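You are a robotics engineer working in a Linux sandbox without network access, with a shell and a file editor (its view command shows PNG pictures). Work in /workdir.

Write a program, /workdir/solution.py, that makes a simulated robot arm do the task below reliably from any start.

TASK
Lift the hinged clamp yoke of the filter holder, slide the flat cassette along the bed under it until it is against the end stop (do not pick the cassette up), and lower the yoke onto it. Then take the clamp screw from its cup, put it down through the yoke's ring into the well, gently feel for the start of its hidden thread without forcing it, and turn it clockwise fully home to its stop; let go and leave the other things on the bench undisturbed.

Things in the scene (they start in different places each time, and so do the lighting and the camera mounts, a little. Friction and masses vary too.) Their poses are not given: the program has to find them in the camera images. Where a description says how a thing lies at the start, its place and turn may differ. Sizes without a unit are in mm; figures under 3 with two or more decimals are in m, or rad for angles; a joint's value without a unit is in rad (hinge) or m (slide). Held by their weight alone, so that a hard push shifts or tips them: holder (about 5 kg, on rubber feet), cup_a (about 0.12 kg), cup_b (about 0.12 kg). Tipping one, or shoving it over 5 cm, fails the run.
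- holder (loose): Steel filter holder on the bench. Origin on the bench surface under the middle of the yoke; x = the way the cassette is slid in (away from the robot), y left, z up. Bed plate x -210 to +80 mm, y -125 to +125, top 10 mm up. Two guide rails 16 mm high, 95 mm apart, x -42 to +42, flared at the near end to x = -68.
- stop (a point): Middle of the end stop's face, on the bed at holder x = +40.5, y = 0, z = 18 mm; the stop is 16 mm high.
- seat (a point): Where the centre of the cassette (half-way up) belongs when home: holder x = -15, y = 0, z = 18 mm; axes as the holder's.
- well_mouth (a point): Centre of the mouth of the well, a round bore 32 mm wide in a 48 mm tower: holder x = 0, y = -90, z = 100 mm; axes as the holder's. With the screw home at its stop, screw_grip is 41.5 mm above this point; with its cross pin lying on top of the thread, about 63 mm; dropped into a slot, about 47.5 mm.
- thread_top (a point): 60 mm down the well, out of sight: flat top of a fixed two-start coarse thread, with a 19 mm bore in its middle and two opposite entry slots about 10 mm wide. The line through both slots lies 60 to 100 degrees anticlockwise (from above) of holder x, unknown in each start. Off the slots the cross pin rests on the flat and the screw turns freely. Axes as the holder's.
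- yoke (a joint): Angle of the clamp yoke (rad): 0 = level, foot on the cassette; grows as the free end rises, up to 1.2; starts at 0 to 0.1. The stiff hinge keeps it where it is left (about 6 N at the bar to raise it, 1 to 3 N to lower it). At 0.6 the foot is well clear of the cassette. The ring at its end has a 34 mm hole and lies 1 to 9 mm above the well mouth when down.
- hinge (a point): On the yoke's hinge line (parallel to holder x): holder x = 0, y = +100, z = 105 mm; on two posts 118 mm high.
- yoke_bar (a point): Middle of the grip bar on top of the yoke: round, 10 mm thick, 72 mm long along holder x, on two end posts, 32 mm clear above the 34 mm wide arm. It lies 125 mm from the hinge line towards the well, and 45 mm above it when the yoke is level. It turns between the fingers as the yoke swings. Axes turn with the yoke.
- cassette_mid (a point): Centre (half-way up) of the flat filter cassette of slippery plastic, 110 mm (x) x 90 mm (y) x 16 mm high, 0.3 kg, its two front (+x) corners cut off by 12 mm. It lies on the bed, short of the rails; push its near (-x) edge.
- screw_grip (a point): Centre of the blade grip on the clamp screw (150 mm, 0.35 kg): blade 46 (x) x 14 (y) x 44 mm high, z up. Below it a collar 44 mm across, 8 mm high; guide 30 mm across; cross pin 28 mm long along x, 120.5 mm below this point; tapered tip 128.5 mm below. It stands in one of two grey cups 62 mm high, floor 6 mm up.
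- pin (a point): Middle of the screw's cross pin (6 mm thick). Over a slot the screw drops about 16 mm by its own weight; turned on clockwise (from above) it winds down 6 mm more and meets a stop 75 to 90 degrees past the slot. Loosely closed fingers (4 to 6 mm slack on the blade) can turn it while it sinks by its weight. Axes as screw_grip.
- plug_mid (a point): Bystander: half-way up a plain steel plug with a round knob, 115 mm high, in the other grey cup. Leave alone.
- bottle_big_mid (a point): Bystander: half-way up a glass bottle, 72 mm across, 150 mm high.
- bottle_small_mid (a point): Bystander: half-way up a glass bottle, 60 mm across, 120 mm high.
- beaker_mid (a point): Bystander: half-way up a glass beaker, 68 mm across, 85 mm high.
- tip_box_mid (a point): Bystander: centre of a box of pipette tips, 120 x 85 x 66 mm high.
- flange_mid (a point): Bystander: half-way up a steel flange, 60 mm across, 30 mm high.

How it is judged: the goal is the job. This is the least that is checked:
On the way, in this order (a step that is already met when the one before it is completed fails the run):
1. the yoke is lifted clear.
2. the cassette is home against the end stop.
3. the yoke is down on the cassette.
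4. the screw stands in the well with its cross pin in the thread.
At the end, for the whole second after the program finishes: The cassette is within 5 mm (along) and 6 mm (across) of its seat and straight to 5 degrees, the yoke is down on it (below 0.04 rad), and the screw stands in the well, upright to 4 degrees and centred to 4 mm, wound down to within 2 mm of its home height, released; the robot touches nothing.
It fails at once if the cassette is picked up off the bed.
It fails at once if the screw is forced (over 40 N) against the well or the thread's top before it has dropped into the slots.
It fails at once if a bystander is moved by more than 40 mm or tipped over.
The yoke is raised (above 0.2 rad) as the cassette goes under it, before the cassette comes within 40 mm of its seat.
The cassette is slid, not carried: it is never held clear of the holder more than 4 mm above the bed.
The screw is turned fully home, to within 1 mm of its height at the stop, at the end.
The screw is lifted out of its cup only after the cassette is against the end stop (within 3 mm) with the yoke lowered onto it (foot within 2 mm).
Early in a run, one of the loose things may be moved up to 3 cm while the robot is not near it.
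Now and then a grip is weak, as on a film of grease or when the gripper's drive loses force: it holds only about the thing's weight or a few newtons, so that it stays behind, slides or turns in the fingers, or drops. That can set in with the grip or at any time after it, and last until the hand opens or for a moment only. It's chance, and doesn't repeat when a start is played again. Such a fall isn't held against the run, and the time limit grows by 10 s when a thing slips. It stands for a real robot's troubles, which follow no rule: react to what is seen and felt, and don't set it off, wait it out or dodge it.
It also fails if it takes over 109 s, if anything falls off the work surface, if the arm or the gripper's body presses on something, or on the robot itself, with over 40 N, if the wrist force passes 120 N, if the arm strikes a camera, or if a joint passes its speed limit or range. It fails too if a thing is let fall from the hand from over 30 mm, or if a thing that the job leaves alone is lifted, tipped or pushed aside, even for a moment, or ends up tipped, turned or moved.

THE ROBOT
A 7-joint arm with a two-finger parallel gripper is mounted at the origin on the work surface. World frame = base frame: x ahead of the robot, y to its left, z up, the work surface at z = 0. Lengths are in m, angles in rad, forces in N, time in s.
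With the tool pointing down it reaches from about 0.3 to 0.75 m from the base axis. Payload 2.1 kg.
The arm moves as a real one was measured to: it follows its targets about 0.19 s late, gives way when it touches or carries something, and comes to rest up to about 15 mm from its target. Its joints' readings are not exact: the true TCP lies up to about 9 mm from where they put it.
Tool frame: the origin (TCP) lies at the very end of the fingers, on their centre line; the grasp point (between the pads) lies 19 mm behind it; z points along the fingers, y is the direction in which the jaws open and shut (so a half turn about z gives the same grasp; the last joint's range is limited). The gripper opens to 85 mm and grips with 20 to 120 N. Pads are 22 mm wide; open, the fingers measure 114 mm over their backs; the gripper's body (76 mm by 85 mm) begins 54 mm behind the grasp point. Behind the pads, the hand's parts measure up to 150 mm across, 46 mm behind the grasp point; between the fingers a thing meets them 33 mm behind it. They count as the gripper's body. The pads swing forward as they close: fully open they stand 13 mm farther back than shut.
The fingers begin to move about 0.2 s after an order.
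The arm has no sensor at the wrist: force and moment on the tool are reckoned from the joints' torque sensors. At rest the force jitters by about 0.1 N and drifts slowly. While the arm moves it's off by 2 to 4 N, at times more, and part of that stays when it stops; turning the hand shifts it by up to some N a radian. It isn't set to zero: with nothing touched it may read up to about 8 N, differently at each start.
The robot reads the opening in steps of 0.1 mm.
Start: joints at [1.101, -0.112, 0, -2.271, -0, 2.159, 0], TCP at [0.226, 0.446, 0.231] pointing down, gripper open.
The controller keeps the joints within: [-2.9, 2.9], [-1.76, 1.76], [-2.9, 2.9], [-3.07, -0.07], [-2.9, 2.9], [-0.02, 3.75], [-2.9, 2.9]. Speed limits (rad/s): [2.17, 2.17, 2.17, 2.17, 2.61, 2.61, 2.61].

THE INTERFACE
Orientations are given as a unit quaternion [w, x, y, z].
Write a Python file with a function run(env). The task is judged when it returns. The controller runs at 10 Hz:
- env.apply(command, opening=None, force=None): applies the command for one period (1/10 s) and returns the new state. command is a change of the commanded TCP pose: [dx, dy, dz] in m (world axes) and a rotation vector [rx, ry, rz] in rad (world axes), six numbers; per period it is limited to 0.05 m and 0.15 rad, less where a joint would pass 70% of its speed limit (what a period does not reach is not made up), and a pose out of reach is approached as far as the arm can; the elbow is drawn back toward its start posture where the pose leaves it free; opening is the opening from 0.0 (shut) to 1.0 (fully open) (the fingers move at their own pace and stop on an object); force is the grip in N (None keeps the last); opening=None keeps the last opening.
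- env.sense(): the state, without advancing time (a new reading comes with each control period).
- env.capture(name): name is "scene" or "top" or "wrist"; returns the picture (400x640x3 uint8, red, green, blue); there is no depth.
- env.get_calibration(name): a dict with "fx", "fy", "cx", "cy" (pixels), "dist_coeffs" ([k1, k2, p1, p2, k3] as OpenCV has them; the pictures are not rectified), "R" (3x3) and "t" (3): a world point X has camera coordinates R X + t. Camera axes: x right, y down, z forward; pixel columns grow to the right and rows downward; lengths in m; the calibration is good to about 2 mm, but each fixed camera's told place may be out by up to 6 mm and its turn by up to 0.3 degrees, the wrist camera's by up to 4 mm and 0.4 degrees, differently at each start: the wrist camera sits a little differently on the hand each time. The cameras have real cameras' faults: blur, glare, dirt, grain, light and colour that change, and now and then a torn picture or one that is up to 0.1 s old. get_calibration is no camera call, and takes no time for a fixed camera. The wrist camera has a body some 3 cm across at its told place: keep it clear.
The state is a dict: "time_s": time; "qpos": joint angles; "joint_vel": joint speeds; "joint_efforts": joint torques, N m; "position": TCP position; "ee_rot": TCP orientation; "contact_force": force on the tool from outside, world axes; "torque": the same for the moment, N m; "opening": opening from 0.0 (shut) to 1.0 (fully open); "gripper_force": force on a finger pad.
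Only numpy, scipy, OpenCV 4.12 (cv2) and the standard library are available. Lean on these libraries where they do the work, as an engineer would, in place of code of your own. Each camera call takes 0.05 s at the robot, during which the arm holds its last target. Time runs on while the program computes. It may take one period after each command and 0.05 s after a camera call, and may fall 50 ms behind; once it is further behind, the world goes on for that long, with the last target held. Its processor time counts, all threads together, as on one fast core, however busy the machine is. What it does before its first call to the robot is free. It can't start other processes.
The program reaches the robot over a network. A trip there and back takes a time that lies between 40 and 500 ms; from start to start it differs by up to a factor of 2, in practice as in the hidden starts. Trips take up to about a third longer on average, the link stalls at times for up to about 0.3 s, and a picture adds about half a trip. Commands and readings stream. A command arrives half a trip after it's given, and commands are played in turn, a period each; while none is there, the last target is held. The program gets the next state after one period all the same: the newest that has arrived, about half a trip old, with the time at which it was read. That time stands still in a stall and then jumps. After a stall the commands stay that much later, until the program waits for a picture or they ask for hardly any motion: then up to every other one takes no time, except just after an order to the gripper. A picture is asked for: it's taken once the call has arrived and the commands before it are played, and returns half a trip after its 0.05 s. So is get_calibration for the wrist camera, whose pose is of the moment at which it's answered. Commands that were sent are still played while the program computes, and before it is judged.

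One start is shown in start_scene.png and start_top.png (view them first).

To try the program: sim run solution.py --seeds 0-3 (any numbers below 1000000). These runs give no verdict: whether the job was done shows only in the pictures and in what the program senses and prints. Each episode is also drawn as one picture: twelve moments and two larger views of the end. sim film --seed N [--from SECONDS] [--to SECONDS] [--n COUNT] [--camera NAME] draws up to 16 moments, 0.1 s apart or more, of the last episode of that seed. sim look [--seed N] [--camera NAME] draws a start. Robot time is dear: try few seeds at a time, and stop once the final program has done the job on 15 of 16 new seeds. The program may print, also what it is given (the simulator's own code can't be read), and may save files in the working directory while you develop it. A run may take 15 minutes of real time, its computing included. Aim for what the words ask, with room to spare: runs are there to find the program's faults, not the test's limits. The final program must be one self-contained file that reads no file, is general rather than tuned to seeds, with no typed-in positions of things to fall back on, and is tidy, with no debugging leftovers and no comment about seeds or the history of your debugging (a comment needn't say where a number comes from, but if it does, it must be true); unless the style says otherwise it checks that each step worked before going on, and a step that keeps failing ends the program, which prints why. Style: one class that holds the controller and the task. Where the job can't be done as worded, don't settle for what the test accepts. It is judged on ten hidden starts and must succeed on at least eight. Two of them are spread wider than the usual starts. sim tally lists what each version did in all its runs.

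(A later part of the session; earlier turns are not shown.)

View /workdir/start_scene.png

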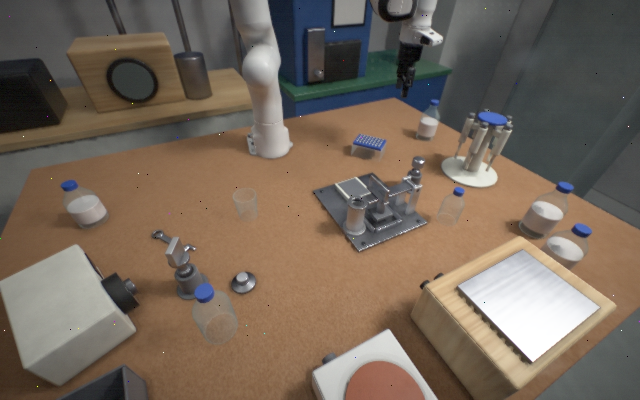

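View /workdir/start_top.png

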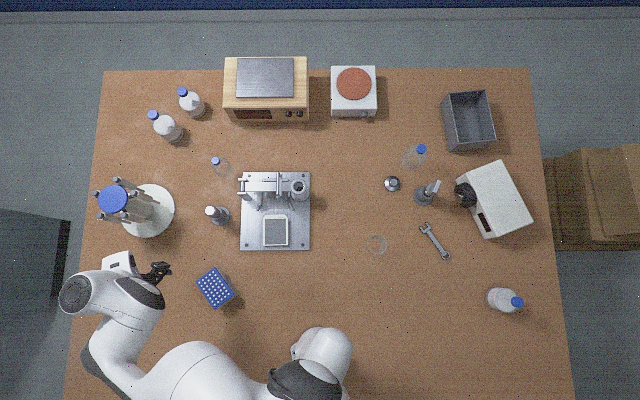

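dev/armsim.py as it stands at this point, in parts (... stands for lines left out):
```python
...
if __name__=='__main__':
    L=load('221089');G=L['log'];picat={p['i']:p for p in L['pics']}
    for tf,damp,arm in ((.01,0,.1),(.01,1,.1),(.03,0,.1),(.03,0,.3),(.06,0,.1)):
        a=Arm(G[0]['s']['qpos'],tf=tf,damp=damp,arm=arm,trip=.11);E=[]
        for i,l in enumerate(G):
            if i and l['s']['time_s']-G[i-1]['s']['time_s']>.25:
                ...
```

```bash
cd /workdir; sed -i 's/for tf,damp,arm in (.*$/for tf,damp,arm,trip in ((.01,0,.1,.2),(.01,1,.1,.19),(.05,0,.1,.16),(.05,0,.2,.16),(.03,0,.03,.18)):/; s/arm=arm,trip=.11/arm=arm,trip=trip/; s/    print(E\[E.*$//' dev/armsim.py; python3 dev/armsim.py
cat > dev/tune.py <<'E'
from armsim import *
from multiprocessing import Pool
class J(FilterClampJob):
    def tick(self, goal, servo=ALL, **gripper):
        P=self.P
        step = difference(goal, self.goal)
        error = difference(self.goals[-LAG], self.tool) * servo
        recent = difference(goal, self.goals[0]) * servo
        self.goals.append(goal)
        if np.linalg.norm(recent[:3]) > P['rec'] or np.linalg.norm(recent[3:5]) > 0.03:
            error *= 0
            self.trim *= 1 - 0.1 * servo
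        elif abs(recent[5]) > 0.03:
            error[5] = 0
        # look ahead by the measured speed
        vel=self.jacobian@self.state['joint_vel']*servo-difference(self.goals[-LAG-1],self.goals[-LAG-2])*servo/PERIOD
        if error.any(): error=error-P['kd']*vel
        lim=np.array([P['lim']]*3+[P['lim']*4]*3)
        self.trim = np.clip(self.trim + P['ki'] * np.clip(error,-lim,lim), -TRIM_LIMIT, TRIM_LIMIT)
        h = np.clip(np.linalg.pinv(self.jacobian) @ (step / P['v0'] + error / P['e0']), -1, 1)
        torque = TORQUE_BIAS + P['c'] * FRICTION * h + self.jacobian[:3].T @ self.load
        target = displaced(goal @ inverse(self.tool) @ self.reported, self.compliance @ torque + self.trim)
        command = difference(target, self.sent)
        command /= max(1, np.linalg.norm(command[:3]) / 0.048, np.linalg.norm(command[3:]) / 0.145)
        self.sent = displaced(self.sent, command)
        self.read(self.env.apply(command, **gripper))
def trial(a):
    P,fr,trip,bias,k=a;rng=np.random.default_rng(k)
    arm=Arm(np.array([-.2,.1,0,-2,0,2.1,-1.8]),fr=fr,trip=trip,tf=.04,damp=.5,bias=bias);j=J(arm);j.P=P;out=[]
    base=j.goal
    for d in [(.0,.05,.05),(0,0,0),(.002,.001,0),(0,-.002,0),(-.003,0,.001)]:
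        j.move(shift(*d)@base);E=[]
        for n in range(25):
            j.hold(.1);E.append(np.linalg.norm(difference(arm.fk(arm.q)@shift(z=.11),j.goal@shift(z=.11))[:3]))
        out.append([E[7],E[11],E[17],E[24]])
    g=j.goal;E=[]
    for n in range(30):
        j.tick(shift(z=-.003*(n+1))@g,NOT_Z);E.append(np.linalg.norm(difference(arm.fk(arm.q)@shift(z=.11),j.goal@shift(z=.11))[:2]))
    return np.r_[np.mean(out[:2],0),np.mean(out[2:],0),np.mean(E[:10]),np.mean(E[10:]),max(E)]*1e3
if __name__=='__main__':
    B=dict(rec=.012,kd=0,lim=.1,ki=.15,v0=.0005,e0=.002,c=.8)
    cases=[(.8,.15,1.2,0),(1,.17,1,1),(1.25,.22,.8,2),(1,.24,1.3,3)]
    np.set_printoptions(precision=2)
    with Pool(4) as p:
        for ch in eval(sys.argv[1]):
            P={**B,**ch};r=np.array(p.map(trial,[(P,*c) for c in cases]));print(ch,r.mean(0),r.max(0)[[3,7,10]],flush=True)
E
OMP_NUM_THREADS=1 python3 dev/tune.py "[{},dict(lim=.001),dict(kd=.3),dict(kd=.3,lim=.001),dict(kd=.2,lim=.001,e0=.004),dict(kd=.2,lim=.001,c=.65),dict(kd=.2,lim=.001,c=.65,e0=.001),dict(kd=.3,lim=.0015,ki=.25,c=.7),dict(kd=.2,ki=.05,c=.8),dict(kd=.2,ki=.05,c=.95,e0=.003),dict(kd=.3,lim=.001,v0=.0002),dict(kd=.3,lim=.001,rec=.003)]"
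```

```text
0.01 0 0.1 [4.3 6.  7.2] [1.  1.2 1.4]
0.01 1 0.1 [4.4 6.5 7.2] [1.  1.4 1.3]
0.05 0 0.1 [4.3 6.  7.1] [0.9 1.3 1.3]
0.05 0 0.2 [4.3 6.  7.1] [1.  1.2 1.5]
0.03 0 0.03 [4.3 6.  7.2] [0.9 1.3 1.3]
{} [0.81 2.03 0.91 0.76 1.21 1.05 0.82 0.8  1.75 0.34 2.76] [1.07 1.29 6.68]
{'lim': 0.001} [1.11 0.8  0.64 0.38 1.39 1.24 0.9  0.74 1.62 1.07 2.55] [0.53 1.27 7.  ]
{'kd': 0.3} [0.82 0.67 0.39 0.41 0.95 0.8  0.58 0.49 1.13 0.32 2.  ] [0.58 0.56 2.97]
{'kd': 0.3, 'lim': 0.001} [1.11 0.59 0.45 0.33 0.88 0.78 0.63 0.53 1.11 0.52 1.7 ] [0.42 0.56 2.68]
{'kd': 0.2, 'lim': 0.001, 'e0': 0.004} [1.28 0.51 0.46 0.44 1.68 1.57 1.43 1.12 3.   2.01 4.29] [0.54 1.66 8.59]
{'kd': 0.2, 'lim': 0.001, 'c': 0.65} [1.51 0.75 0.41 0.38 1.14 0.97 0.76 0.62 1.31 0.54 1.93] [0.45 1.03 3.05]
{'kd': 0.2, 'lim': 0.001, 'c': 0.65, 'e0': 0.001} [1.48 0.79 0.45 0.37 1.1  0.83 0.58 0.43 0.64 0.59 1.41] [0.52 0.58 2.23]
{'kd': 0.3, 'lim': 0.0015, 'ki': 0.25, 'c': 0.7} [0.91 0.79 0.66 0.57 1.17 0.92 0.63 0.55 2.23 0.95 3.55] [0.72 0.65 9.19]
{'kd': 0.2, 'ki': 0.05, 'c': 0.8} [1.26 0.69 0.47 0.42 0.68 0.62 0.56 0.48 0.54 0.42 0.8 ] [0.51 0.59 1.83]
{'kd': 0.2, 'ki': 0.05, 'c': 0.95, 'e0': 0.003} [1.08 0.69 0.53 0.48 0.64 0.64 0.64 0.64 0.45 0.33 0.6 ] [0.68 0.94 1.02]
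{'kd': 0.3, 'lim': 0.001, 'v0': 0.0002} [1.12 0.59 0.45 0.33 0.94 0.85 0.7  0.61 1.38 0.48 1.92] [0.42 0.77 2.95]
{'kd': 0.3, 'lim': 0.001, 'rec': 0.003} [2.2  0.66 0.44 0.33 0.9  0.77 0.49 0.41 1.37 0.72 1.95] [0.45 0.54 4.63]
```

```bash
cd /workdir; OMP_NUM_THREADS=1 python3 dev/tune.py "[dict(kd=.25,ki=.07,lim=.002,c=.85),dict(kd=.25,ki=.07,lim=.002,c=.85,e0=.0012),dict(kd=.3,ki=.07,lim=.002,c=.9,e0=.0015),dict(kd=.25,ki=.07,lim=.002,c=.8,e0=.001),dict(kd=.35,ki=.08,lim=.002,c=.85,e0=.0012)]"
python3 - <<'E'
s=open('/workdir/solution.py').read()
def rep(a,b,c=1):
    global s
    assert s.count(a)>=1,a
    s=s.replace(a,b)
def between(a,b,new):
    global s
    i=s.index(a);j=s.index(b,i);s=s[:i]+new+s[j:]
between("        step = difference(goal, self.goal)","        target = displaced(",'''        step = difference(goal, self.goal)
        recent = difference(goal, self.goals[0]) * servo
        excess_speed = self.velocity - difference(self.goals[-LAG - 1], self.goals[-LAG - 2]) / PERIOD
        error = (difference(self.goals[-LAG], self.tool) - LOOK_AHEAD * excess_speed) * servo
        self.goals.append(goal)
        if np.linalg.norm(recent[:3]) > 0.012 or np.linalg.norm(recent[3:5]) > 0.03:
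            error *= 0      # too fast to tell an error from the lag
            self.trim *= 1 - 0.1 * servo
        elif abs(recent[5]) > 0.03:
            error[5] = 0
        self.trim += 0.07 * np.clip(error, -TRIM_LIMIT / 4, TRIM_LIMIT / 4)
        self.trim = np.clip(self.trim, -TRIM_LIMIT, TRIM_LIMIT)
        wanted = np.clip(np.linalg.pinv(self.jacobian) @ (step / 0.0005 + error / 0.0015), -1, 1)
        torque = TORQUE_BIAS + 0.85 * FRICTION * wanted + self.jacobian[:3].T @ self.load
''')
rep('''        at_flange = jacobian(''','''        self.velocity = self.jacobian @ state["joint_vel"]
        at_flange = jacobian(''')
rep('''self.jacobian @ self.state["joint_vel"] * (1''','''self.velocity * (1''')
rep("FULL_GAP = 0.085","LOOK_AHEAD = 0.28   # s\nTRIM_LIMIT = np.array([0.008] * 3 + [0.03] * 3)\nFULL_GAP = 0.085")
rep("TRIM_LIMIT = np.array([0.008] * 3 + [0.03] * 3)\nPUSH_GAP","PUSH_GAP")
between("PUSH_GAP = 0.044","def run(env)","")
rep("ATTEMPTS = 3\n",'''PUSH_GAP = 0.044
LOOSE_GAP = 0.019
GRASP_DEPTH = 0.015                     # of the TCP below the blade's centre
ENTRY_ANGLE = 108 * DEG                 # of the pin: just anticlockwise of where the slots can be
FIXED = 1e-6                            # spread of a parameter that is not to be fitted
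SEEN = 0.35                             # share of a thing's edges that has to be found
ATTEMPTS = 3
''')
rep("((12, 9, -1), (15, 18, 9), (22, 40, 32))","((12, 9, -1), (15, 16, 9), (20, 26, 30))")
rep("circle(0, -90, 16, 34),\n     *[circle","circle(0, -90, 16, 34),\n     circle(0, -90, 100, 24), circle(0, -90, 100, 16),\n     *[circle")
between("SCREW = part(","FINGERTIPS =",'''SCREW = part(  # origin at the centre of the blade
    [box((-23, 23), (-7, 7), (-22, 22)), rod((0, 0, -30), (0, 0, -22), 22), rod((0, 0, -83), (0, 0, -62), 15),
     rod((0, 0, -123), (0, 0, -83), 8.5)],
    [rectangle((-22.6, 22.6), (-6.5, 6.5), 22, 1.5), rectangle((-23, 23), (-7, 7), -22, 3),
     circle(0, 0, -22, 22.2, 1.5), circle(0, 0, -30, 22.2, 3), circle(0, 0, -83, 15, 1.5),
     *[line((x, y, -22), (x, y, 22), step=3) for x in (-22.5, 22.5) for y in (-7, 7)],
     *[line(*[(k * x, y, -120.5) for x, y in ((9, -3), (14.5, -3), (14.5, 3), (9, 3))], step=0.8) for k in (1, -1)]])
''')
rep("[rod((0, 0, 5), (0, 0, 62), 24.2)])","[rod((0, 0, 5), (0, 0, 62), 24.2)])")
rep('''cassette_pose(*x[7:10])),
                self.hand()]''','''cassette_pose(*x[7:10])),
                self.hand(), *([] if self.screw is None else [(SCREW, self.screw)])]''')
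rep("            x, seen = refine(view, scene, x, spread)\n            wanted = [True, len(yoke_angles) > 0, len(cassette_places) > 0, False]\n            if seen[wanted].min() > SEEN:",
"            x, seen = refine(view, scene, x, spread, parts=(0, 1, 2))\n            if seen[:3][[True, len(yoke_angles) > 0, len(cassette_places) > 0]].min() > SEEN:")
rep("def look_at_holder(self, reach=6 * MM, yoke_angles=(), cassette_places=()):","def look_at_holder(self, reach=6 * MM, yoke_angles=(), cassette_places=(), view=None):")
rep("            view = self.wrist_view()\n            x = np.r_[np.zeros(6), self.yoke","            view = view if view and attempt == 0 else self.wrist_view()\n            x = np.r_[np.zeros(6), self.yoke")
rep("                self.level_the_world()\n","                if self.screw is None:\n                    self.level_the_world()\n")
between("            x, y, _ = self.cassette\n","            self.settle(2 * MM, 1.0)",'''            x, y, _ = self.cassette
            if x < -0.100:
                self.move(self.over_holder(x - 0.010, y, 0.250), self.over_holder(x - 0.025, y, 0.150))
                self.settle()
                self.look_at_holder(cassette_places=[x])
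            else:
                self.move(self.over_holder(-0.130, 0, 0.270, 6 * DEG))
            x, y, yaw = self.cassette
            self.move(self.behind_cassette(x - 0.012, y, yaw / 2, 0.040))
            self.move(self.behind_cassette(x - 0.012, y, yaw / 2), speed=0.08)
''')
between("    def pick_screw(self):","    def run(self):",'''    def look_at_held_screw(self):
        """Update where the screw sits in the fingers; returns the view, or None if it is not seen there."""
        for _ in range(2):
            view = self.wrist_view()

            def scene(x):
                return [(SCREW, self.tool @ self.in_hand @ pose(x[:3], x[3:])), self.hand()]

            spread = np.array([0.7 * MM, 0.5 * MM, MM, 0.3 * DEG, 0.5 * DEG, 0.5 * DEG])
            x, seen = refine(view, scene, np.zeros(6), spread)
            if seen[0] < 0.6:
                grid = {0: span(5 * MM, MM / 2), 2: span(3 * MM, MM), 4: span(6 * DEG, DEG / 2)}
                slid, _ = best(search(view, scene, np.r_[0, 0, z, 0, 0, 0], grid) for z in np.arange(6, -32, -6) * MM)
                slid, seen_slid = refine(view, scene, slid, spread * (2, 1, 2, 1, 2, 1))
                if seen_slid[0] > seen[0] + 0.1:
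                    x, seen = slid, seen_slid
            if seen[0] > SEEN:
                self.in_hand = self.in_hand @ pose(x[:3], x[3:])
                self.screw = self.tool @ self.in_hand
                return view
        return None

    def holding(self):
        return abs(self.gap - BLADE_GAP) < 3 * MM

    def pick_screw(self):
        """Take the screw by its blade and lift it clear of the cup."""
        cup, screw = self.find_screw()
        screw = self.grasp_frame(screw)
        for _ in range(ATTEMPTS):
            cup = pose(cup[:3, 3], (0, 0, heading(screw)))
            self.move(cup @ shift(-0.010, 0, 0.182) @ DOWN)
            self.settle()
            found = self.look_at_cup(cup, 8 * MM, (-15 * DEG, 0, 15 * DEG))
            if not found:
                raise RuntimeError("the screw is no longer seen in its cup")
            cup, screw = found
            grasp = screw @ shift(z=-GRASP_DEPTH) @ DOWN
            self.move(grasp @ shift(z=-0.045), grasp, speed=0.12)
            self.settle(MM, 1.5)
            self.set_gap(0, force=100, servo=NONE)
            self.in_hand = inverse(self.tool) @ screw
            self.in_hand[1, 3] = 0
            depth = self.in_hand[2, 3]
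            self.load = np.array([0, 0, SCREW_WEIGHT])
            if self.holding():
                self.move(grasp @ shift(z=-0.020), speed=0.08, servo=NONE)
                self.settle(servo=NONE)
                if self.holding() and self.look_at_held_screw() and self.in_hand[2, 3] < depth + 4 * MM:
                    return
                self.move(grasp @ shift(z=depth - self.in_hand[2, 3]), speed=0.08, servo=NONE)
            self.load, self.screw = np.zeros(3), None
            self.set_gap(0.045, servo=NONE)
            self.move(shift(z=0.045) @ self.goal)
        raise RuntimeError("the screw keeps slipping out of the fingers")

    def in_well(self, height, angle):
        """Pose of the screw on the well's axis, its blade's centre this high above the mouth."""
        return self.holder @ WELL_MOUTH @ pose((0, 0, height), (0, 0, angle))

    def held_height(self):
        return (inverse(self.holder @ WELL_MOUTH) @ self.tool @ self.in_hand)[2, 3]

    def carry_screw(self):
        """Bring the screw's tip to just above the ring; returns the pin's angle on the holder."""
        well = self.holder @ WELL_MOUTH
        azimuth = np.arctan2(well[1, 3], well[0, 3])
        angle = min(ENTRY_ANGLE, azimuth + 2.78 - heading(self.holder))
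        to_tool = inverse(self.in_hand)
        lifted = self.goal @ self.in_hand
        lifted[2, 3] = 0.180 + GRIP_TO_TIP
        self.move(self.goal @ shift(z=-0.050), lifted @ to_tool, self.in_well(0.080 + GRIP_TO_TIP, angle) @ to_tool,
                  self.in_well(GRIP_ABOVE_RING, angle) @ to_tool, speed=0.3)
        return angle

    def insert_screw(self, angle):
        """Put the held screw down through the ring until its pin lies on the thread."""
        for _ in range(ATTEMPTS):
            self.settle()
            view = self.look_at_held_screw() if self.holding() else None
            if not view:
                raise RuntimeError("the screw has fallen out of the fingers")
            self.look_at_holder(view=view)
            to_tool = inverse(self.in_hand)
            self.move(self.in_well(GRIP_ABOVE_RING - 0.004, angle) @ to_tool)
            self.settle(0.8 * MM, 1.5, lever=0.11)
            resting = self.state["contact_force"][2]

            def blocked():
                return self.state["contact_force"][2] - resting > 7.0

            for height, servo in ((0.100, NOT_Z), (GRIP_ON_THREAD - 0.003, NONE)):
                if self.move(self.in_well(height, angle) @ to_tool, speed=0.05, servo=servo, until=blocked):
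                    break
            self.hold(0.5, NONE)
            if self.held_height() < GRIP_ON_THREAD + 0.004:
                return
            self.move(self.in_well(GRIP_ABOVE_RING, angle) @ to_tool, speed=0.1, servo=NONE)
        raise RuntimeError("the screw does not go down the well")

    def turning_pose(self, angle, height=GRIP_ON_THREAD):
        return self.in_well(height - GRASP_DEPTH, angle) @ DOWN

    def hand_angle(self, near):
        """The hand's angle on the holder, within half a turn of near."""
        return near + (heading(self.tool) - heading(self.holder) - near + np.pi) % (2 * np.pi) - np.pi

    def turn_until_stopped(self, angle):
        """Turn the loose fingers clockwise from angle until the screw resists; returns the hand's angle."""
        free = self.state["torque"][2]
        while self.state["qpos"][6] < 2.5:
            angle -= 2.5 * DEG
            self.tick(self.turning_pose(angle))
            if self.state["torque"][2] - free > 0.45:
                angle = self.hand_angle(angle)
                self.tick(self.turning_pose(angle - 2 * DEG), NONE)
                self.hold(0.8, NONE)
                return self.hand_angle(angle)
        raise RuntimeError("the screw turns without meeting a stop")

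    def look_at_seated_screw(self, angle):
        """Height and angle of the screw that stands in the well, from a wrist picture."""
        def scene(x):
            screw = self.holder @ WELL_MOUTH @ pose(x[:3], (x[3], x[4], 0)) @ turn(z=x[5])
            return [(SCREW, screw), (YOKE, self.holder @ yoke_pose(self.yoke)), self.hand()]

        self.screw = self.in_well(GRIP_HOME, angle)
        for _ in range(ATTEMPTS):
            view = self.wrist_view()
            self.look_at_holder(view=view)
            grid = {0: span(2 * MM, MM / 2), 1: span(2 * MM, MM / 2), 2: span(3 * MM, MM), 5: span(10 * DEG, 2 * DEG)}
            x, _ = best(search(view, scene, np.r_[0, 0, z, 0, 0, angle + a * DEG], grid, parts=(0,))
                        for z in np.arange(GRIP_HOME, 0.068, 0.007) for a in (-15, 0, 15))
            x, seen = refine(view, scene, x, [MM, MM, 4 * MM, 0.7 * DEG, 0.7 * DEG, 5 * DEG], parts=(0,))
            if seen[0] > SEEN:
                return x[2], x[5]
        raise RuntimeError("the screw is not seen in the well")

    def wind_screw(self, angle):
        """Feel for the slots with loose fingers, wind the screw to its stop and let go."""
        self.load = np.zeros(3)
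        self.set_gap(LOOSE_GAP, force=20, servo=NONE)
        self.move(self.turning_pose(angle))
        self.settle(MM, 1.0)
        angle = self.turn_until_stopped(angle)
        self.move(self.turning_pose(angle + 10 * DEG), servo=NONE)
        self.set_gap(0.036, servo=NONE)
        self.move(self.turning_pose(angle + 10 * DEG, GRIP_ON_THREAD + 0.050) @ shift(-0.005))
        self.settle()
        print(angle / DEG, self.look_at_seated_screw(angle + 12 * DEG))

''')
rep("        self.pick_screw()\n","        self.pick_screw()\n        angle = self.carry_screw()\n        self.insert_screw(angle)\n        self.wind_screw(angle)\n")
rep("GRIP_TO_TIP = 0.1285\n","GRIP_TO_TIP = 0.1285\nGRIP_ABOVE_RING = GRIP_TO_TIP + 0.020\n")
open('/workdir/solution.py','w').write(s)
s=open('/workdir/dev/wrap.py').read()
s=s.replace("if k.get('parts') is None and not a:","if not a:").replace("e=visible_edges(view,scene,r[0]);","e=visible_edges(view,scene,r[0],k.get('parts'));")
open('/workdir/dev/wrap.py','w').write(s)
s=open('/workdir/dev/show.py').read()
s=s.replace("T=[];F={q['pic']:q for q in L['fits']}","""T=[];F={}
    for q in L['fits']:
        o=F.setdefault(q['pic'],dict(pix=[],own=[],n=0));o['pix']+=list(q['pix']);o['own']+=list(q['own']+3*o['n']);o['n']+=1""")
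open('/workdir/dev/show.py','w').write(s)
E
dev/go.sh 3;  python3 dev/show.py '' 'fits(L);phases(L);pics(L);trace(L,39,90,2)'
```

View /workdir/dev/a.png

```text
{'kd': 0.25, 'ki': 0.07, 'lim': 0.002, 'c': 0.85} [1.15 0.62 0.41 0.38 0.62 0.57 0.5  0.43 0.47 0.35 0.78] [0.55 0.52 1.22]
{'kd': 0.25, 'ki': 0.07, 'lim': 0.002, 'c': 0.85, 'e0': 0.0012} [1.04 0.69 0.47 0.4  0.65 0.55 0.5  0.38 0.45 0.38 0.76] [0.53 0.56 1.32]
{'kd': 0.3, 'ki': 0.07, 'lim': 0.002, 'c': 0.9, 'e0': 0.0015} [1.01 0.6  0.41 0.36 0.59 0.48 0.42 0.37 0.42 0.36 0.68] [0.48 0.58 1.04]
{'kd': 0.25, 'ki': 0.07, 'lim': 0.002, 'c': 0.8, 'e0': 0.001} [1.14 0.68 0.47 0.43 0.7  0.62 0.53 0.39 0.38 0.47 0.91] [0.56 0.48 1.73]
{'kd': 0.35, 'ki': 0.08, 'lim': 0.002, 'c': 0.85, 'e0': 0.0012} [1.03 0.71 0.48 0.42 0.67 0.58 0.52 0.39 0.46 0.42 1.03] [0.61 0.53 2.22]
seed 3: ran (64.99 s, 2.2 s of it while the program computed)
  peaks (forces smoothed over 0.04 s; joint_speed as a share of its limit): {'wrist_N': 7.7, 'joint_speed': 0.41}
    -33.1281896602763 (np.float64(0.03862209115657999), np.float64(-0.20028119795803997))
    OK /workdir/dev/logs/r_221362_1711.pkl t=63.3
1 run
  0.4 0 calibrate_wrist_camera<run [ 0.8 -1.6 -3.1 -0.4  0.  -0.6] [78]
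  5.1 3 look_at_holder<raise_yoke [   8.2   -2.9    3.6  -25.9  -16.5   37.1    7.5 -133.    -5.8  -74.8] [83 74 92  0]
  7.5 4 look_at_holder<raise_yoke [   0.3   -1.1   -0.6    0.9    0.1   -0.4    6.8 -133.    -5.8  -74.8] [75 78 84  0]
 14.3 5 look_at_holder<inspect_yoke [  -1.8    1.6   -0.6    4.1    5.2    3.8  732.6 -133.    -5.8  -74.8] [65 61 90  0]
 16.9 6 look_at_holder<slide_cassette [   2.8   -0.7    1.6    0.1   -1.7    0.8  732.6 -133.1   -5.6  -76.1] [86  0 90  0]
 26.4 7 look_at_holder<slide_cassette [ -1.3   0.2  -1.2   3.2   1.7  -3.  734.  -15.5   2.1   5.7] [66 55 91  0]
 33.4 8 look_at_holder<inspect_yoke [ -1.1  -0.6  -0.8  -1.5  -1.9  -3.2   0.3 -15.5   2.1   5.7] [79 71 88  0]
 37.3 9 look_at_cup<find_screw [  2.9  -2.2  -0.7 -20.    2.1 -12.2   0.9   0.9] [75 76  0]
 39.0 10 look_at_cup<pick_screw [ -0.8  -1.8   0.2 -25.9   2.4   1.3   0.1   1.6] [69 59  0]
 43.3 11 look_at_held_screw<pick_screw [-0.6  0.3 -0.7 -2.7  4.4 -3. ] [52  0]
 43.3 11 look_at_held_screw<pick_screw [-0.5  0.3 -1.3 -2.7  6.  -3. ] [51  0]
 47.4 12 look_at_held_screw<insert_screw [ 0.5  0.1  0.6  3.  -0.3 -3.4] [52  0]
 47.4 12 look_at_held_screw<insert_screw [  0.3   0.    0.3   3.5 -12.4  -3.4] [49  0]
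 47.4 12 look_at_holder<insert_screw [  4.3  -1.1   1.5   0.8  -2.4   2.8   0.3 -15.5   2.1   5.7] [80 70 69  0  0]
 63.3 13 look_at_holder<look_at_seated_screw [ -5.6   0.4  -1.1  -2.6   4.2   2.4   0.3 -15.5   2.1   5.7] [77 57 84  0  0]
 63.3 13 look_at_seated_screw<wind_screw [   1.7    1.9   38.6  -23.3    9.1 -200.3] [61  0  0]
raise_yoke@1.4 slide_cassette@14.6 lower_yoke@26.7 pick_screw@33.6 carry_screw@43.5 insert_screw@46.4 wind_screw@52.6
39.12 [-39.9 307.8 177.4] 138 e [-0.1 -1.4 -0.7] [-0.2  0.  -0.1] F [0.1 0.8 1. ] Mz -0.01 gap 45.0 gf 0 move<pick_screw
39.33 [-46.5 311.6 162. ] 138 e [ 0.3 -1.4 -0.1] [-0.2 -0.1 -0.1] F [0.5 0.5 1.2] Mz -0.02 gap 45.0 gf 0 move<pick_screw
39.52 [-46.2 312.  142.1] 138 e [ 1.   1.  -2.5] [ 0.3 -0.4 -0.1] F [ 0.1 -0.3  3.1] Mz -0.00 gap 45.0 gf 0 move<pick_screw
39.73 [-45.8 312.3 121.9] 138 e [ 1.2 -1.4 -3.9] [-0.1 -0.  -0.1] F [-0.5 -0.9  2.2] Mz 0.03 gap 45.0 gf 0 move<pick_screw
39.88 [-45.8 312.3 119.2] 138 e [-0.5 -2.5  1. ] [-0.1 -0.2 -0.1] F [-2.4 -0.1  2.4] Mz 0.07 gap 45.0 gf 0 settle<pick_screw
40.12 [-45.8 312.3 119.2] 138 e [-1.4 -3.7 -1.1] [-0.1  0.2 -0.2] F [-1.   0.   0.3] Mz 0.04 gap 45.0 gf 0 settle<pick_screw
40.32 [-45.8 312.3 119.2] 138 e [-2.4 -3.6 -0.7] [-0.2  0.4 -0.2] F [-0.9  0.2  0.5] Mz 0.03 gap 45.0 gf 0 settle<pick_screw
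40.52 [-45.8 312.3 119.2] 138 e [-2.3 -3.5 -0.7] [-0.3  0.3 -0.1] F [-0.9 -0.9  0.8] Mz 0.05 gap 45.0 gf 0 settle<pick_screw
40.73 [-45.8 312.3 119.2] 138 e [-0.8 -2.5  0.2] [-0.2  0.  -0.1] F [-2.3 -0.   0.4] Mz 0.09 gap 45.0 gf 0 settle<pick_screw
40.88 [-45.8 312.3 119.2] 138 e [-0.7 -1.5  0.7] [ 0.   0.1 -0.2] F [-2.4  0.2  0.9] Mz 0.08 gap 45.0 gf 0 settle<pick_screw
41.10 [-45.8 312.3 119.2] 138 e [-0.4 -2.   0.6] [ 0.   0.1 -0.1] F [-1.9  0.5  0.9] Mz 0.06 gap 45.0 gf 0 settle<pick_screw
41.33 [-45.8 312.3 119.2] 138 e [-0.3 -2.3  0.5] [-0.2 -0.  -0.1] F [-1.3  0.5 -0.2] Mz 0.03 gap 45.0 gf 0 settle<pick_screw
41.49 [-45.8 312.3 119.2] 138 e [-0.7 -1.3  0.5] [-0.   0.  -0.2] F [-0.5 -0.1 -0.2] Mz 0.02 gap 45.0 gf 0 set_gap<pick_screw
41.72 [-45.8 312.3 119.2] 138 e [-0.7 -1.4  0.5] [-0.   0.1 -0.1] F [-0.5  0.3 -0.3] Mz 0.01 gap 42.6 gf 0 set_gap<pick_screw
41.91 [-45.8 312.3 119.2] 138 e [-0.6 -1.7  0.4] [-0.1  0.  -0.1] F [1.1 0.8 1.2] Mz -0.06 gap 14.4 gf 0 set_gap<pick_screw
42.12 [-45.8 312.3 119.2] 138 e [-0.5 -1.5  0.6] [-0.1 -0.  -0.1] F [ 0.2 -0.3  0.1] Mz 0.03 gap 12.9 gf 98 set_gap<pick_screw
42.32 [-46.  312.1 130.2] 138 e [-0.5 -1.4  0.6] [-0.2 -0.  -0.1] F [ 0.  -0.1  0.3] Mz 0.04 gap 12.9 gf 98 move<pick_screw
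42.52 [-46.2 312.  139.2] 138 e [-0.2 -1.   1.1] [-0.1 -0.  -0.1] F [-0.1 -0.6 -4.6] Mz 0.01 gap 12.9 gf 97 move<pick_screw
42.72 [-46.2 312.  139.2] 138 e [ 0.7 -0.3 -2.6] [ 0.1  0.1 -0.1] F [-1.4 -0.2 -4.8] Mz 0.03 gap 12.9 gf 97 settle<pick_screw
42.92 [-46.2 312.  139.2] 138 e [ 2.8  0.2 -2.1] [ 0.2 -0.4 -0.1] F [-1.7 -0.6 -5.5] Mz 0.07 gap 12.9 gf 97 settle<pick_screw
43.50 [-46.3 311.9 144.4] 138 e [ 2.8  0.3 -1.9] [ 0.1 -0.5 -0.1] F [-1.4 -0.4 -4.8] Mz 0.07 gap 12.9 gf 97 move<carry_screw
43.73 [-46.8 311.5 171.6] 138 e [ 2.6  0.3 -1.8] [ 0.1 -0.4 -0. ] F [-1.5  0.1 -5.1] Mz 0.07 gap 12.9 gf 97 move<carry_screw
43.92 [-47.1 311.3 200.8] 138 e [ 0.5 -0.3  3.4] [-0.1  0.2 -0. ] F [ 0.4  0.9 -5. ] Mz -0.02 gap 12.9 gf 97 move<carry_screw
44.12 [-46.7 311.6 239.1] 138 e [1.5 0.2 3.7] [-0.   0.2 -0. ] F [-0.4  1.3 -5.2] Mz -0.02 gap 12.9 gf 97 move<carry_screw
44.33 [-46.3 311.4 279.2] 138 e [1.2 0.  8.7] [-0.   0.3 -0. ] F [ 0.1  0.6 -4.6] Mz -0.03 gap 12.9 gf 97 move<carry_screw
44.52 [-44.3 296.3 295.1] 137 e [ 0.5 -0.6 10.2] [-0.1  0.3 -0. ] F [-0.9  0.3 -4.2] Mz 0.02 gap 12.9 gf 97 move<carry_screw
44.73 [-40.5 263.1 295.1] 134 e [ 0.7 -3.9  7.4] [ 0.1 -0.  -0.3] F [-0.2  1.5 -3.4] Mz 0.00 gap 12.9 gf 97 move<carry_screw
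44.92 [-35.2 216.6 295. ] 131 e [ 2.5 -5.4  2.8] [ 0.2 -0.6 -0.5] F [-1.4  2.  -2.7] Mz 0.02 gap 12.9 gf 97 move<carry_screw
45.12 [-28.8 161.5 295. ] 127 e [ 4.5 -8.5 -1.2] [-0.1 -0.2 -0.8] F [ 0.2  1.9 -4.3] Mz -0.02 gap 12.9 gf 97 move<carry_screw
45.32 [-22.  102.4 295. ] 122 e [  6.  -10.9  -3. ] [-0.2  0.  -0.8] F [-0.4  2.3 -4.2] Mz 0.00 gap 12.9 gf 97 move<carry_screw
45.49 [-15.2  43.9 294.9] 118 e [ 5.3 -6.5 -2.2] [-0.1 -0.1 -0.3] F [-0.8  2.5 -2.6] Mz -0.01 gap 12.9 gf 97 move<carry_screw
45.71 [ -9.1  -9.2 294.6] 114 e [  4.4 -12.4  -1.5] [-0.  -0.3 -0.6] F [-1.1  0.6 -3.4] Mz 0.04 gap 12.9 gf 97 move<carry_screw
45.92 [ -4.1 -52.3 272.9] 111 e [ -2.8 -16.7  -1.8] [-0.  -0.3 -0.9] F [-0.3  0.1 -3.3] Mz -0.03 gap 12.9 gf 97 move<carry_screw
46.12 [ -0.9 -80.7 242.6] 109 e [ -6.2 -11.7  -4. ] [ 0.2 -0.3 -0.7] F [-0.3 -0.5 -2. ] Mz 0.01 gap 12.9 gf 97 move<carry_screw
46.32 [  0.2 -89.9 234.9] 108 e [-6.9 -5.4 -4.4] [ 0.3 -0.3 -0.4] F [-1.4  0.6 -2.7] Mz 0.06 gap 12.9 gf 97 move<carry_screw
46.50 [  0.2 -89.9 234.9] 108 e [-5.8 -1.1 -2.3] [ 0.2 -0.  -0.1] F [ 0.5 -0.8 -3.9] Mz 0.00 gap 12.9 gf 97 settle<insert_screw
46.73 [  0.2 -89.9 234.9] 108 e [-6.6 -1.1 -6.3] [ 0.1  0.7 -0.1] F [-0.3 -0.1 -2.1] Mz -0.04 gap 12.9 gf 97 settle<insert_screw
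46.92 [  0.2 -89.9 234.9] 108 e [-3.7  1.3 -4.1] [0.1 0.4 0.2] F [ 0.2 -0.3 -3.6] Mz -0.00 gap 12.9 gf 97 settle<insert_screw
47.11 [  0.2 -89.9 234.9] 108 e [-2.9  2.3 -3.7] [0.2 0.3 0.3] F [ 0.3  0.5 -4.1] Mz -0.01 gap 12.9 gf 97 settle<insert_screw
47.73 [  0.4 -90.4 230.3] 108 e [-0.9  0.6 -1.4] [0.1 0.  0. ] F [-1.1 -0.2 -4.5] Mz 0.04 gap 12.9 gf 97 move<insert_screw
47.92 [  0.4 -90.4 230.3] 108 e [-0.3  0.8 -1.6] [ 0.2 -0.   0. ] F [-0.9  0.9 -4.2] Mz 0.03 gap 12.9 gf 97 settle<insert_screw
48.12 [  0.4 -90.4 230.3] 108 e [-3.4  1.7  0.3] [ 0.1  0.3 -0.3] F [-0.9  0.5 -4.1] Mz 0.04 gap 12.9 gf 97 settle<insert_screw
48.29 [  0.4 -90.4 230.3] 108 e [-3.2  1.6  0.2] [ 0.1  0.3 -0.3] F [-0.4  0.6 -4.2] Mz -0.01 gap 12.9 gf 97 settle<insert_screw
48.53 [  0.4 -90.4 230.3] 108 e [-1.8  1.7  0. ] [ 0.2  0.1 -0.3] F [-1.   2.3 -3.5] Mz 0.03 gap 12.9 gf 97 settle<insert_screw
48.73 [  0.4 -90.4 230.3] 108 e [-1.6  0.8 -0.4] [ 0.2  0.1 -0.2] F [-1.2  1.6 -3.1] Mz 0.04 gap 12.9 gf 97 settle<insert_screw
48.93 [  0.4 -90.4 230.3] 108 e [-1.5  0.6 -0.5] [0.  0.1 0. ] F [-0.8  1.9 -3. ] Mz 0.01 gap 12.9 gf 97 settle<insert_screw
49.13 [  0.4 -90.4 230.3] 108 e [-1.1  1.1 -0.4] [0.1 0.1 0.1] F [ 0.2  1.  -3.5] Mz -0.00 gap 12.9 gf 97 settle<insert_screw
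49.33 [  0.4 -90.4 230.3] 108 e [-1.   0.6 -0.2] [0.2 0.  0. ] F [-0.1  0.2 -2.9] Mz 0.01 gap 12.9 gf 97 settle<insert_screw
49.52 [  0.4 -90.4 227.6] 108 e [-1.1 -0.1 -0.2] [0.  0.1 0.1] F [ 0.5  0.6 -2.7] Mz -0.03 gap 12.9 gf 97 move<insert_screw
49.73 [  0.4 -90.4 220.7] 108 e [-0.8  0.4 -0.5] [-0.   0.1  0.1] F [ 0.7  0.5 -2.3] Mz -0.03 gap 12.9 gf 97 move<insert_screw
49.92 [  0.4 -90.4 211.4] 108 e [ 0.2  0.2 -0.5] [ 0.  -0.   0.1] F [ 0.4  0.5 -2.2] Mz -0.02 gap 12.9 gf 97 move<insert_screw
50.10 [  0.4 -90.4 201.5] 108 e [ 0.4 -0.6  0.3] [ 0.  -0.1  0. ] F [-0.1 -0.3 -2.5] Mz 0.01 gap 12.9 gf 97 move<insert_screw
50.33 [  0.4 -90.4 192.8] 108 e [ 0.3 -0.6 -1.4] [-0.  -0.  -0.1] F [-0.   0.  -1.7] Mz -0.01 gap 12.9 gf 97 move<insert_screw
50.52 [  0.4 -90.4 187. ] 108 e [ 0.3  0.4 -1.6] [ 0.   0.  -0.1] F [ 0.8  0.8 -2.5] Mz -0.05 gap 12.9 gf 97 move<insert_screw
50.72 [  0.4 -90.4 185.8] 108 e [ 0.3  0.6 -1. ] [ 0.1  0.  -0.1] F [-0.9  1.4 -2.8] Mz 0.03 gap 12.9 gf 97 move<insert_screw
50.90 [  0.4 -90.4 182.8] 108 e [-0.1 -0.4 -0.2] [ 0.1  0.1 -0.1] F [-0.6  0.4 -3.2] Mz 0.02 gap 12.9 gf 97 move<insert_screw
51.12 [  0.4 -90.4 175.4] 108 e [-0.2 -0.5  0.1] [-0.   0.1 -0.1] F [ 0.3 -0.  -1.7] Mz -0.01 gap 12.9 gf 97 move<insert_screw
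51.31 [  0.4 -90.4 165.8] 108 e [ 0.1 -0.   0.6] [ 0. -0. -0.] F [ 0.6  0.4 -3.4] Mz -0.02 gap 12.9 gf 97 move<insert_screw
51.53 [  0.4 -90.4 156.1] 108 e [ 0.  -0.  -0.8] [ 0.  -0.1 -0. ] F [ 0.1  0.7 -2.9] Mz -0.02 gap 12.9 gf 97 move<insert_screw
51.73 [  0.4 -90.4 148.7] 108 e [-0.2 -0.2 -1.1] [ 0. -0. -0.] F [-0.6 -0.3 -1.9] Mz 0.02 gap 12.9 gf 98 move<insert_screw
51.93 [  0.4 -90.4 145.8] 108 e [-0.6 -0.4 -0.7] [ 0.   0.  -0.1] F [-0.  -0.2 -2.8] Mz -0.00 gap 12.9 gf 98 move<insert_screw
52.12 [  0.4 -90.4 145.8] 108 e [-0.6 -0.2 -0.5] [ 0.   0.1 -0.1] F [ 0.3  1.  -2.5] Mz -0.02 gap 12.9 gf 98 hold<insert_screw
52.33 [  0.4 -90.4 145.8] 108 e [-0.5 -0.2  1.9] [ 0.   0.1 -0.1] F [-0.9  1.6  0.5] Mz -0.03 gap 12.9 gf 98 hold<insert_screw
52.52 [  0.4 -90.4 145.8] 108 e [-0.5 -0.2  2. ] [ 0.1  0.1 -0.1] F [-1.1  1.5  0.9] Mz -0.02 gap 12.9 gf 98 hold<insert_screw
52.71 [  0.4 -90.4 145.8] 108 e [-0.5 -0.2  1.9] [ 0.1  0.  -0.1] F [-1.4  1.1  1. ] Mz -0.01 gap 12.9 gf 98 set_gap<wind_screw
52.92 [  0.4 -90.4 145.8] 108 e [-0.6 -0.3  1.9] [ 0.1  0.  -0.1] F [-0.4  1.   0.5] Mz -0.02 gap 14.2 gf 0 set_gap<wind_screw
53.11 [  0.2 -90.2 146.9] 108 e [-0.5  0.2  1.7] [ 0.2  0.1 -0.1] F [-0.1  0.5  0.5] Mz -0.01 gap 19.0 gf 0 move<wind_screw
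53.33 [  0. -90. 148.] 108 e [-0.5  0.3  1.8] [ 0.2  0.  -0.1] F [-0.1  0.8  0.9] Mz 0.00 gap 19.0 gf 0 move<wind_screw
53.53 [  0. -90. 148.] 108 e [-0.3 -1.3  0.8] [-0.1  0.1 -0.1] F [-0.3  0.3 -1.1] Mz 0.01 gap 19.0 gf 0 settle<wind_screw
53.73 [  0. -90. 148.] 108 e [ 0.2 -1.6 -0.3] [-0.2  0.1  0. ] F [-0.5  0.2 -0.4] Mz 0.03 gap 19.0 gf 0 settle<wind_screw
53.93 [  0. -90. 148.] 108 e [ 0.5 -0.7 -0.3] [-0.1  0.1  0.1] F [-0.7 -0.  -0.6] Mz 0.00 gap 19.0 gf 0 settle<wind_screw
54.12 [  0. -90. 148.] 103 e [ 0.6 -0.6 -0.1] [-0.1  0.1  0. ] F [-0.5 -0.4  0.2] Mz 0.02 gap 19.0 gf 0 turn_until_stopped<wind_scre
54.32 [  0. -90. 148.] 98 e [ 0.6 -0.6 -0.1] [-0.1  0.1 -1.3] F [0.3 0.  1.5] Mz -0.00 gap 19.0 gf 0 turn_until_stopped<wind_scre
54.53 [  0. -90. 148.] 93 e [ 0.5 -0.7 -0.1] [-0.1  0.1 -0.9] F [-0.5 -0.8  0.3] Mz 0.00 gap 19.0 gf 1 turn_until_stopped<wind_scre
54.72 [  0. -90. 148.] 88 e [ 0.1 -1.7 -0.1] [-0.1  0.1 -0.4] F [-0.9  0.6  2. ] Mz 0.00 gap 19.0 gf 1 turn_until_stopped<wind_scre
54.93 [  0. -90. 148.] 83 e [-0.4 -2.3 -0.2] [-0.1  0.2 -0.7] F [ 0.3 -0.5 -0.1] Mz -0.02 gap 19.0 gf 1 turn_until_stopped<wind_scre
55.13 [  0. -90. 148.] 78 e [-0.3 -2.  -0.2] [-0.1  0.2 -0.7] F [1.8 0.4 0.2] Mz -0.06 gap 19.0 gf 0 turn_until_stopped<wind_scre
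55.33 [  0. -90. 148.] 73 e [-0.1 -1.5 -0.2] [-0.2  0.2 -0.5] F [-0.2 -0.8  1.5] Mz 0.01 gap 19.0 gf 0 turn_until_stopped<wind_scre
55.52 [  0. -90. 148.] 68 e [-0.1 -1.2 -0.2] [-0.2  0.2 -0.5] F [-0.5 -0.1 -0.2] Mz 0.02 gap 19.0 gf 0 turn_until_stopped<wind_scre
55.73 [  0. -90. 148.] 63 e [-0.  -1.3 -0.1] [-0.2  0.2 -0.6] F [ 0.5 -1.   1.4] Mz -0.01 gap 19.0 gf 1 turn_until_stopped<wind_scre
55.92 [  0. -90. 148.] 58 e [-0.  -1.2 -0.1] [-0.2  0.2 -0.4] F [ 1.  0. -0.] Mz -0.01 gap 19.0 gf 1 turn_until_stopped<wind_scre
56.13 [  0. -90. 148.] 53 e [ 0.  -1.1 -0. ] [-0.2  0.2 -0.6] F [ 1.5 -1.8 -0.5] Mz -0.07 gap 19.0 gf 1 turn_until_stopped<wind_scre
56.33 [  0. -90. 148.] 48 e [ 0.  -1.2  0. ] [-0.2  0.2 -0.4] F [ 2.6 -2.2 -2. ] Mz -0.10 gap 19.0 gf 1 turn_until_stopped<wind_scre
56.53 [  0. -90. 148.] 43 e [-0.  -1.3  0. ] [-0.2  0.2 -0.6] F [ 1.3 -0.9 -1.2] Mz -0.02 gap 19.0 gf 1 turn_until_stopped<wind_scre
56.73 [  0. -90. 148.] 38 e [ 0.  -1.3  0. ] [-0.2  0.2 -0.4] F [ 1.9  0.  -0.3] Mz -0.02 gap 19.0 gf 1 turn_until_stopped<wind_scre
56.92 [  0. -90. 148.] 33 e [ 0.  -1.2  0.1] [-0.2  0.2 -0.4] F [ 2.1 -1.4 -1. ] Mz -0.05 gap 19.0 gf 1 turn_until_stopped<wind_scre
57.13 [  0. -90. 148.] 28 e [ 0.1 -1.   0.1] [-0.1  0.2 -0.6] F [ 2.6  0.4 -0.6] Mz -0.01 gap 19.0 gf 1 turn_until_stopped<wind_scre
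57.32 [  0. -90. 148.] 23 e [ 0.2 -0.6  0.1] [-0.1  0.2 -0.2] F [ 1.6  0.1 -2. ] Mz 0.01 gap 19.0 gf 1 turn_until_stopped<wind_scre
57.53 [  0. -90. 148.] 18 e [ 0.1 -0.5 -0.1] [-0.1  0.2 -0.6] F [ 2.3 -1.4 -0.8] Mz -0.02 gap 19.0 gf 1 turn_until_stopped<wind_scre
57.73 [  0. -90. 148.] 13 e [ 0.2 -0.5 -0. ] [-0.1  0.2 -0.4] F [ 1.8 -1.4 -1. ] Mz -0.04 gap 19.0 gf 1 turn_until_stopped<wind_scre
57.93 [  0. -90. 148.] 8 e [ 0.2 -0.4 -0. ] [-0.1  0.2 -0.6] F [ 2.1 -1.6  0.4] Mz -0.06 gap 19.0 gf 0 turn_until_stopped<wind_scre
58.13 [  0. -90. 148.] 3 e [ 0.3 -0.3  0. ] [-0.1  0.1 -0.7] F [ 0.6 -1.2  0.7] Mz -0.04 gap 19.0 gf 0 turn_until_stopped<wind_scre
58.33 [  0. -90. 148.] -2 e [ 0.3 -0.   0. ] [-0.1  0.1 -0.4] F [ 1.4 -1.   0.7] Mz -0.04 gap 19.0 gf 0 turn_until_stopped<wind_scre
58.52 [  0. -90. 148.] -7 e [0.4 0.  0. ] [-0.1  0.1 -0.4] F [ 1.3 -1.4  0.6] Mz -0.05 gap 19.0 gf 0 turn_until_stopped<wind_scre
58.71 [  0. -90. 148.] -12 e [ 0.3 -0.1  0.1] [-0.1  0.1 -0. ] F [ 0.1 -2.  -1.2] Mz -0.08 gap 19.0 gf 0 turn_until_stopped<wind_scre
58.92 [  0. -90. 148.] -17 e [ 0.3 -0.1  0.1] [-0.1  0.1  0. ] F [ 0.8 -1.4  0.3] Mz -0.03 gap 19.0 gf 0 turn_until_stopped<wind_scre
59.09 [  0. -90. 148.] -22 e [ 0.3 -0.3  0.1] [-0.1  0.1  0.8] F [ 3.2 -1.8  0.5] Mz -0.01 gap 19.0 gf 0 turn_until_stopped<wind_scre
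59.32 [  0. -90. 148.] -27 e [ 0.4 -0.2  0.1] [-0.1  0.1  0.2] F [ 0.9 -2.7 -0.7] Mz -0.08 gap 19.0 gf 0 turn_until_stopped<wind_scre
59.52 [  0. -90. 148.] -32 e [ 0.4 -0.2  0.2] [-0.1  0.1  0. ] F [ 1.8 -2.5  0.5] Mz 0.01 gap 19.0 gf 1 turn_until_stopped<wind_scre
59.73 [  0. -90. 148.] -37 e [ 0.3 -0.2  0.2] [-0.1  0.1  0.2] F [ 0.6 -1.3  0.4] Mz 0.16 gap 19.0 gf 5 turn_until_stopped<wind_scre
59.93 [  0. -90. 148.] -42 e [0.3 0.  0.2] [-0.1  0.2  0.6] F [ 0.7 -2.7  0.4] Mz 0.47 gap 19.0 gf 14 turn_until_stopped<wind_scre
60.13 [  0. -90. 148.] -33 e [0.4 0.3 0.2] [-0.1  0.2  1.4] F [ 1.8 -1.6  0.2] Mz 0.95 gap 19.1 gf 28 hold<turn_until_stopped<wind
60.33 [  0. -90. 148.] -33 e [0.5 0.6 0.2] [-0.1  0.2  6.1] F [ 1.  -2.4 -1.8] Mz 0.67 gap 19.1 gf 22 hold<turn_until_stopped<wind
60.52 [  0. -90. 148.] -33 e [0.6 1.  0.2] [-0.1  0.1 -0.1] F [ 0.6 -3.4  0.7] Mz 0.45 gap 19.1 gf 17 hold<turn_until_stopped<wind
60.73 [  0. -90. 148.] -33 e [0.8 1.9 0.1] [-0.1  0.1  0.3] F [ 1.4 -3.1  1.1] Mz 0.49 gap 19.1 gf 17 hold<turn_until_stopped<wind
60.93 [  0. -90. 148.] -29 e [0.8 1.9 0.1] [0.  0.1 0.3] F [ 1.  -3.1  2.6] Mz 0.46 gap 19.1 gf 17 move<wind_screw
61.12 [  0. -90. 148.] -23 e [0.8 2.  0.1] [0.1 0.1 0.4] F [ 0.6 -2.9  2.3] Mz 0.40 gap 19.1 gf 16 move<wind_screw
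61.30 [  0. -90. 148.] -23 e [0.9 1.9 0.1] [0.  0.1 0.7] F [ 1.4 -1.4  1.3] Mz 0.10 gap 19.1 gf 4 set_gap<wind_screw
61.50 [  0. -90. 148.] -23 e [ 0.9  2.3 -0. ] [ 0.3  0.  -1.2] F [ 1.8 -2.3  0.4] Mz 0.00 gap 19.0 gf 1 set_gap<wind_screw
61.71 [  0. -90. 148.] -23 e [ 1.2  3.5 -0.1] [ 0.4  0.  -1. ] F [ 2.3 -1.9  1.2] Mz -0.00 gap 36.0 gf 0 set_gap<wind_screw
61.92 [ -1.6 -89.3 165.5] -23 e [ 1.3  4.  -0.1] [ 0.4 -0.  -0.9] F [ 2.  -1.7  0.3] Mz 0.01 gap 36.0 gf 0 move<wind_screw
62.13 [ -4.1 -88.2 192.7] -23 e [1.3 3.7 0. ] [ 0.4 -0.  -0.9] F [ 2.1 -2.3 -0.5] Mz -0.03 gap 36.0 gf 0 move<wind_screw
62.33 [ -4.6 -88.  198. ] -23 e [ 2.2  1.7 -9. ] [ 0.1  0.1 -0.4] F [ 0.8 -1.7 -2. ] Mz -0.05 gap 36.0 gf 0 move<wind_screw
62.53 [ -4.6 -88.  198. ] -23 e [ 3.5  1.4 -9. ] [ 0.1  0.  -0.3] F [ 0.7 -2.3 -1.1] Mz -0.05 gap 36.0 gf 0 settle<wind_screw
62.73 [ -4.6 -88.  198. ] -23 e [4.8 1.8 3. ] [ 0.  -0.8 -0.2] F [ 0.2 -1.4  0.1] Mz -0.04 gap 36.0 gf 0 settle<wind_screw
62.93 [ -4.6 -88.  198. ] -23 e [4.2 1.5 2.9] [ 0.1 -0.7 -0.3] F [ 1.2 -1.  -0.6] Mz -0.00 gap 36.0 gf 0 settle<wind_screw
```

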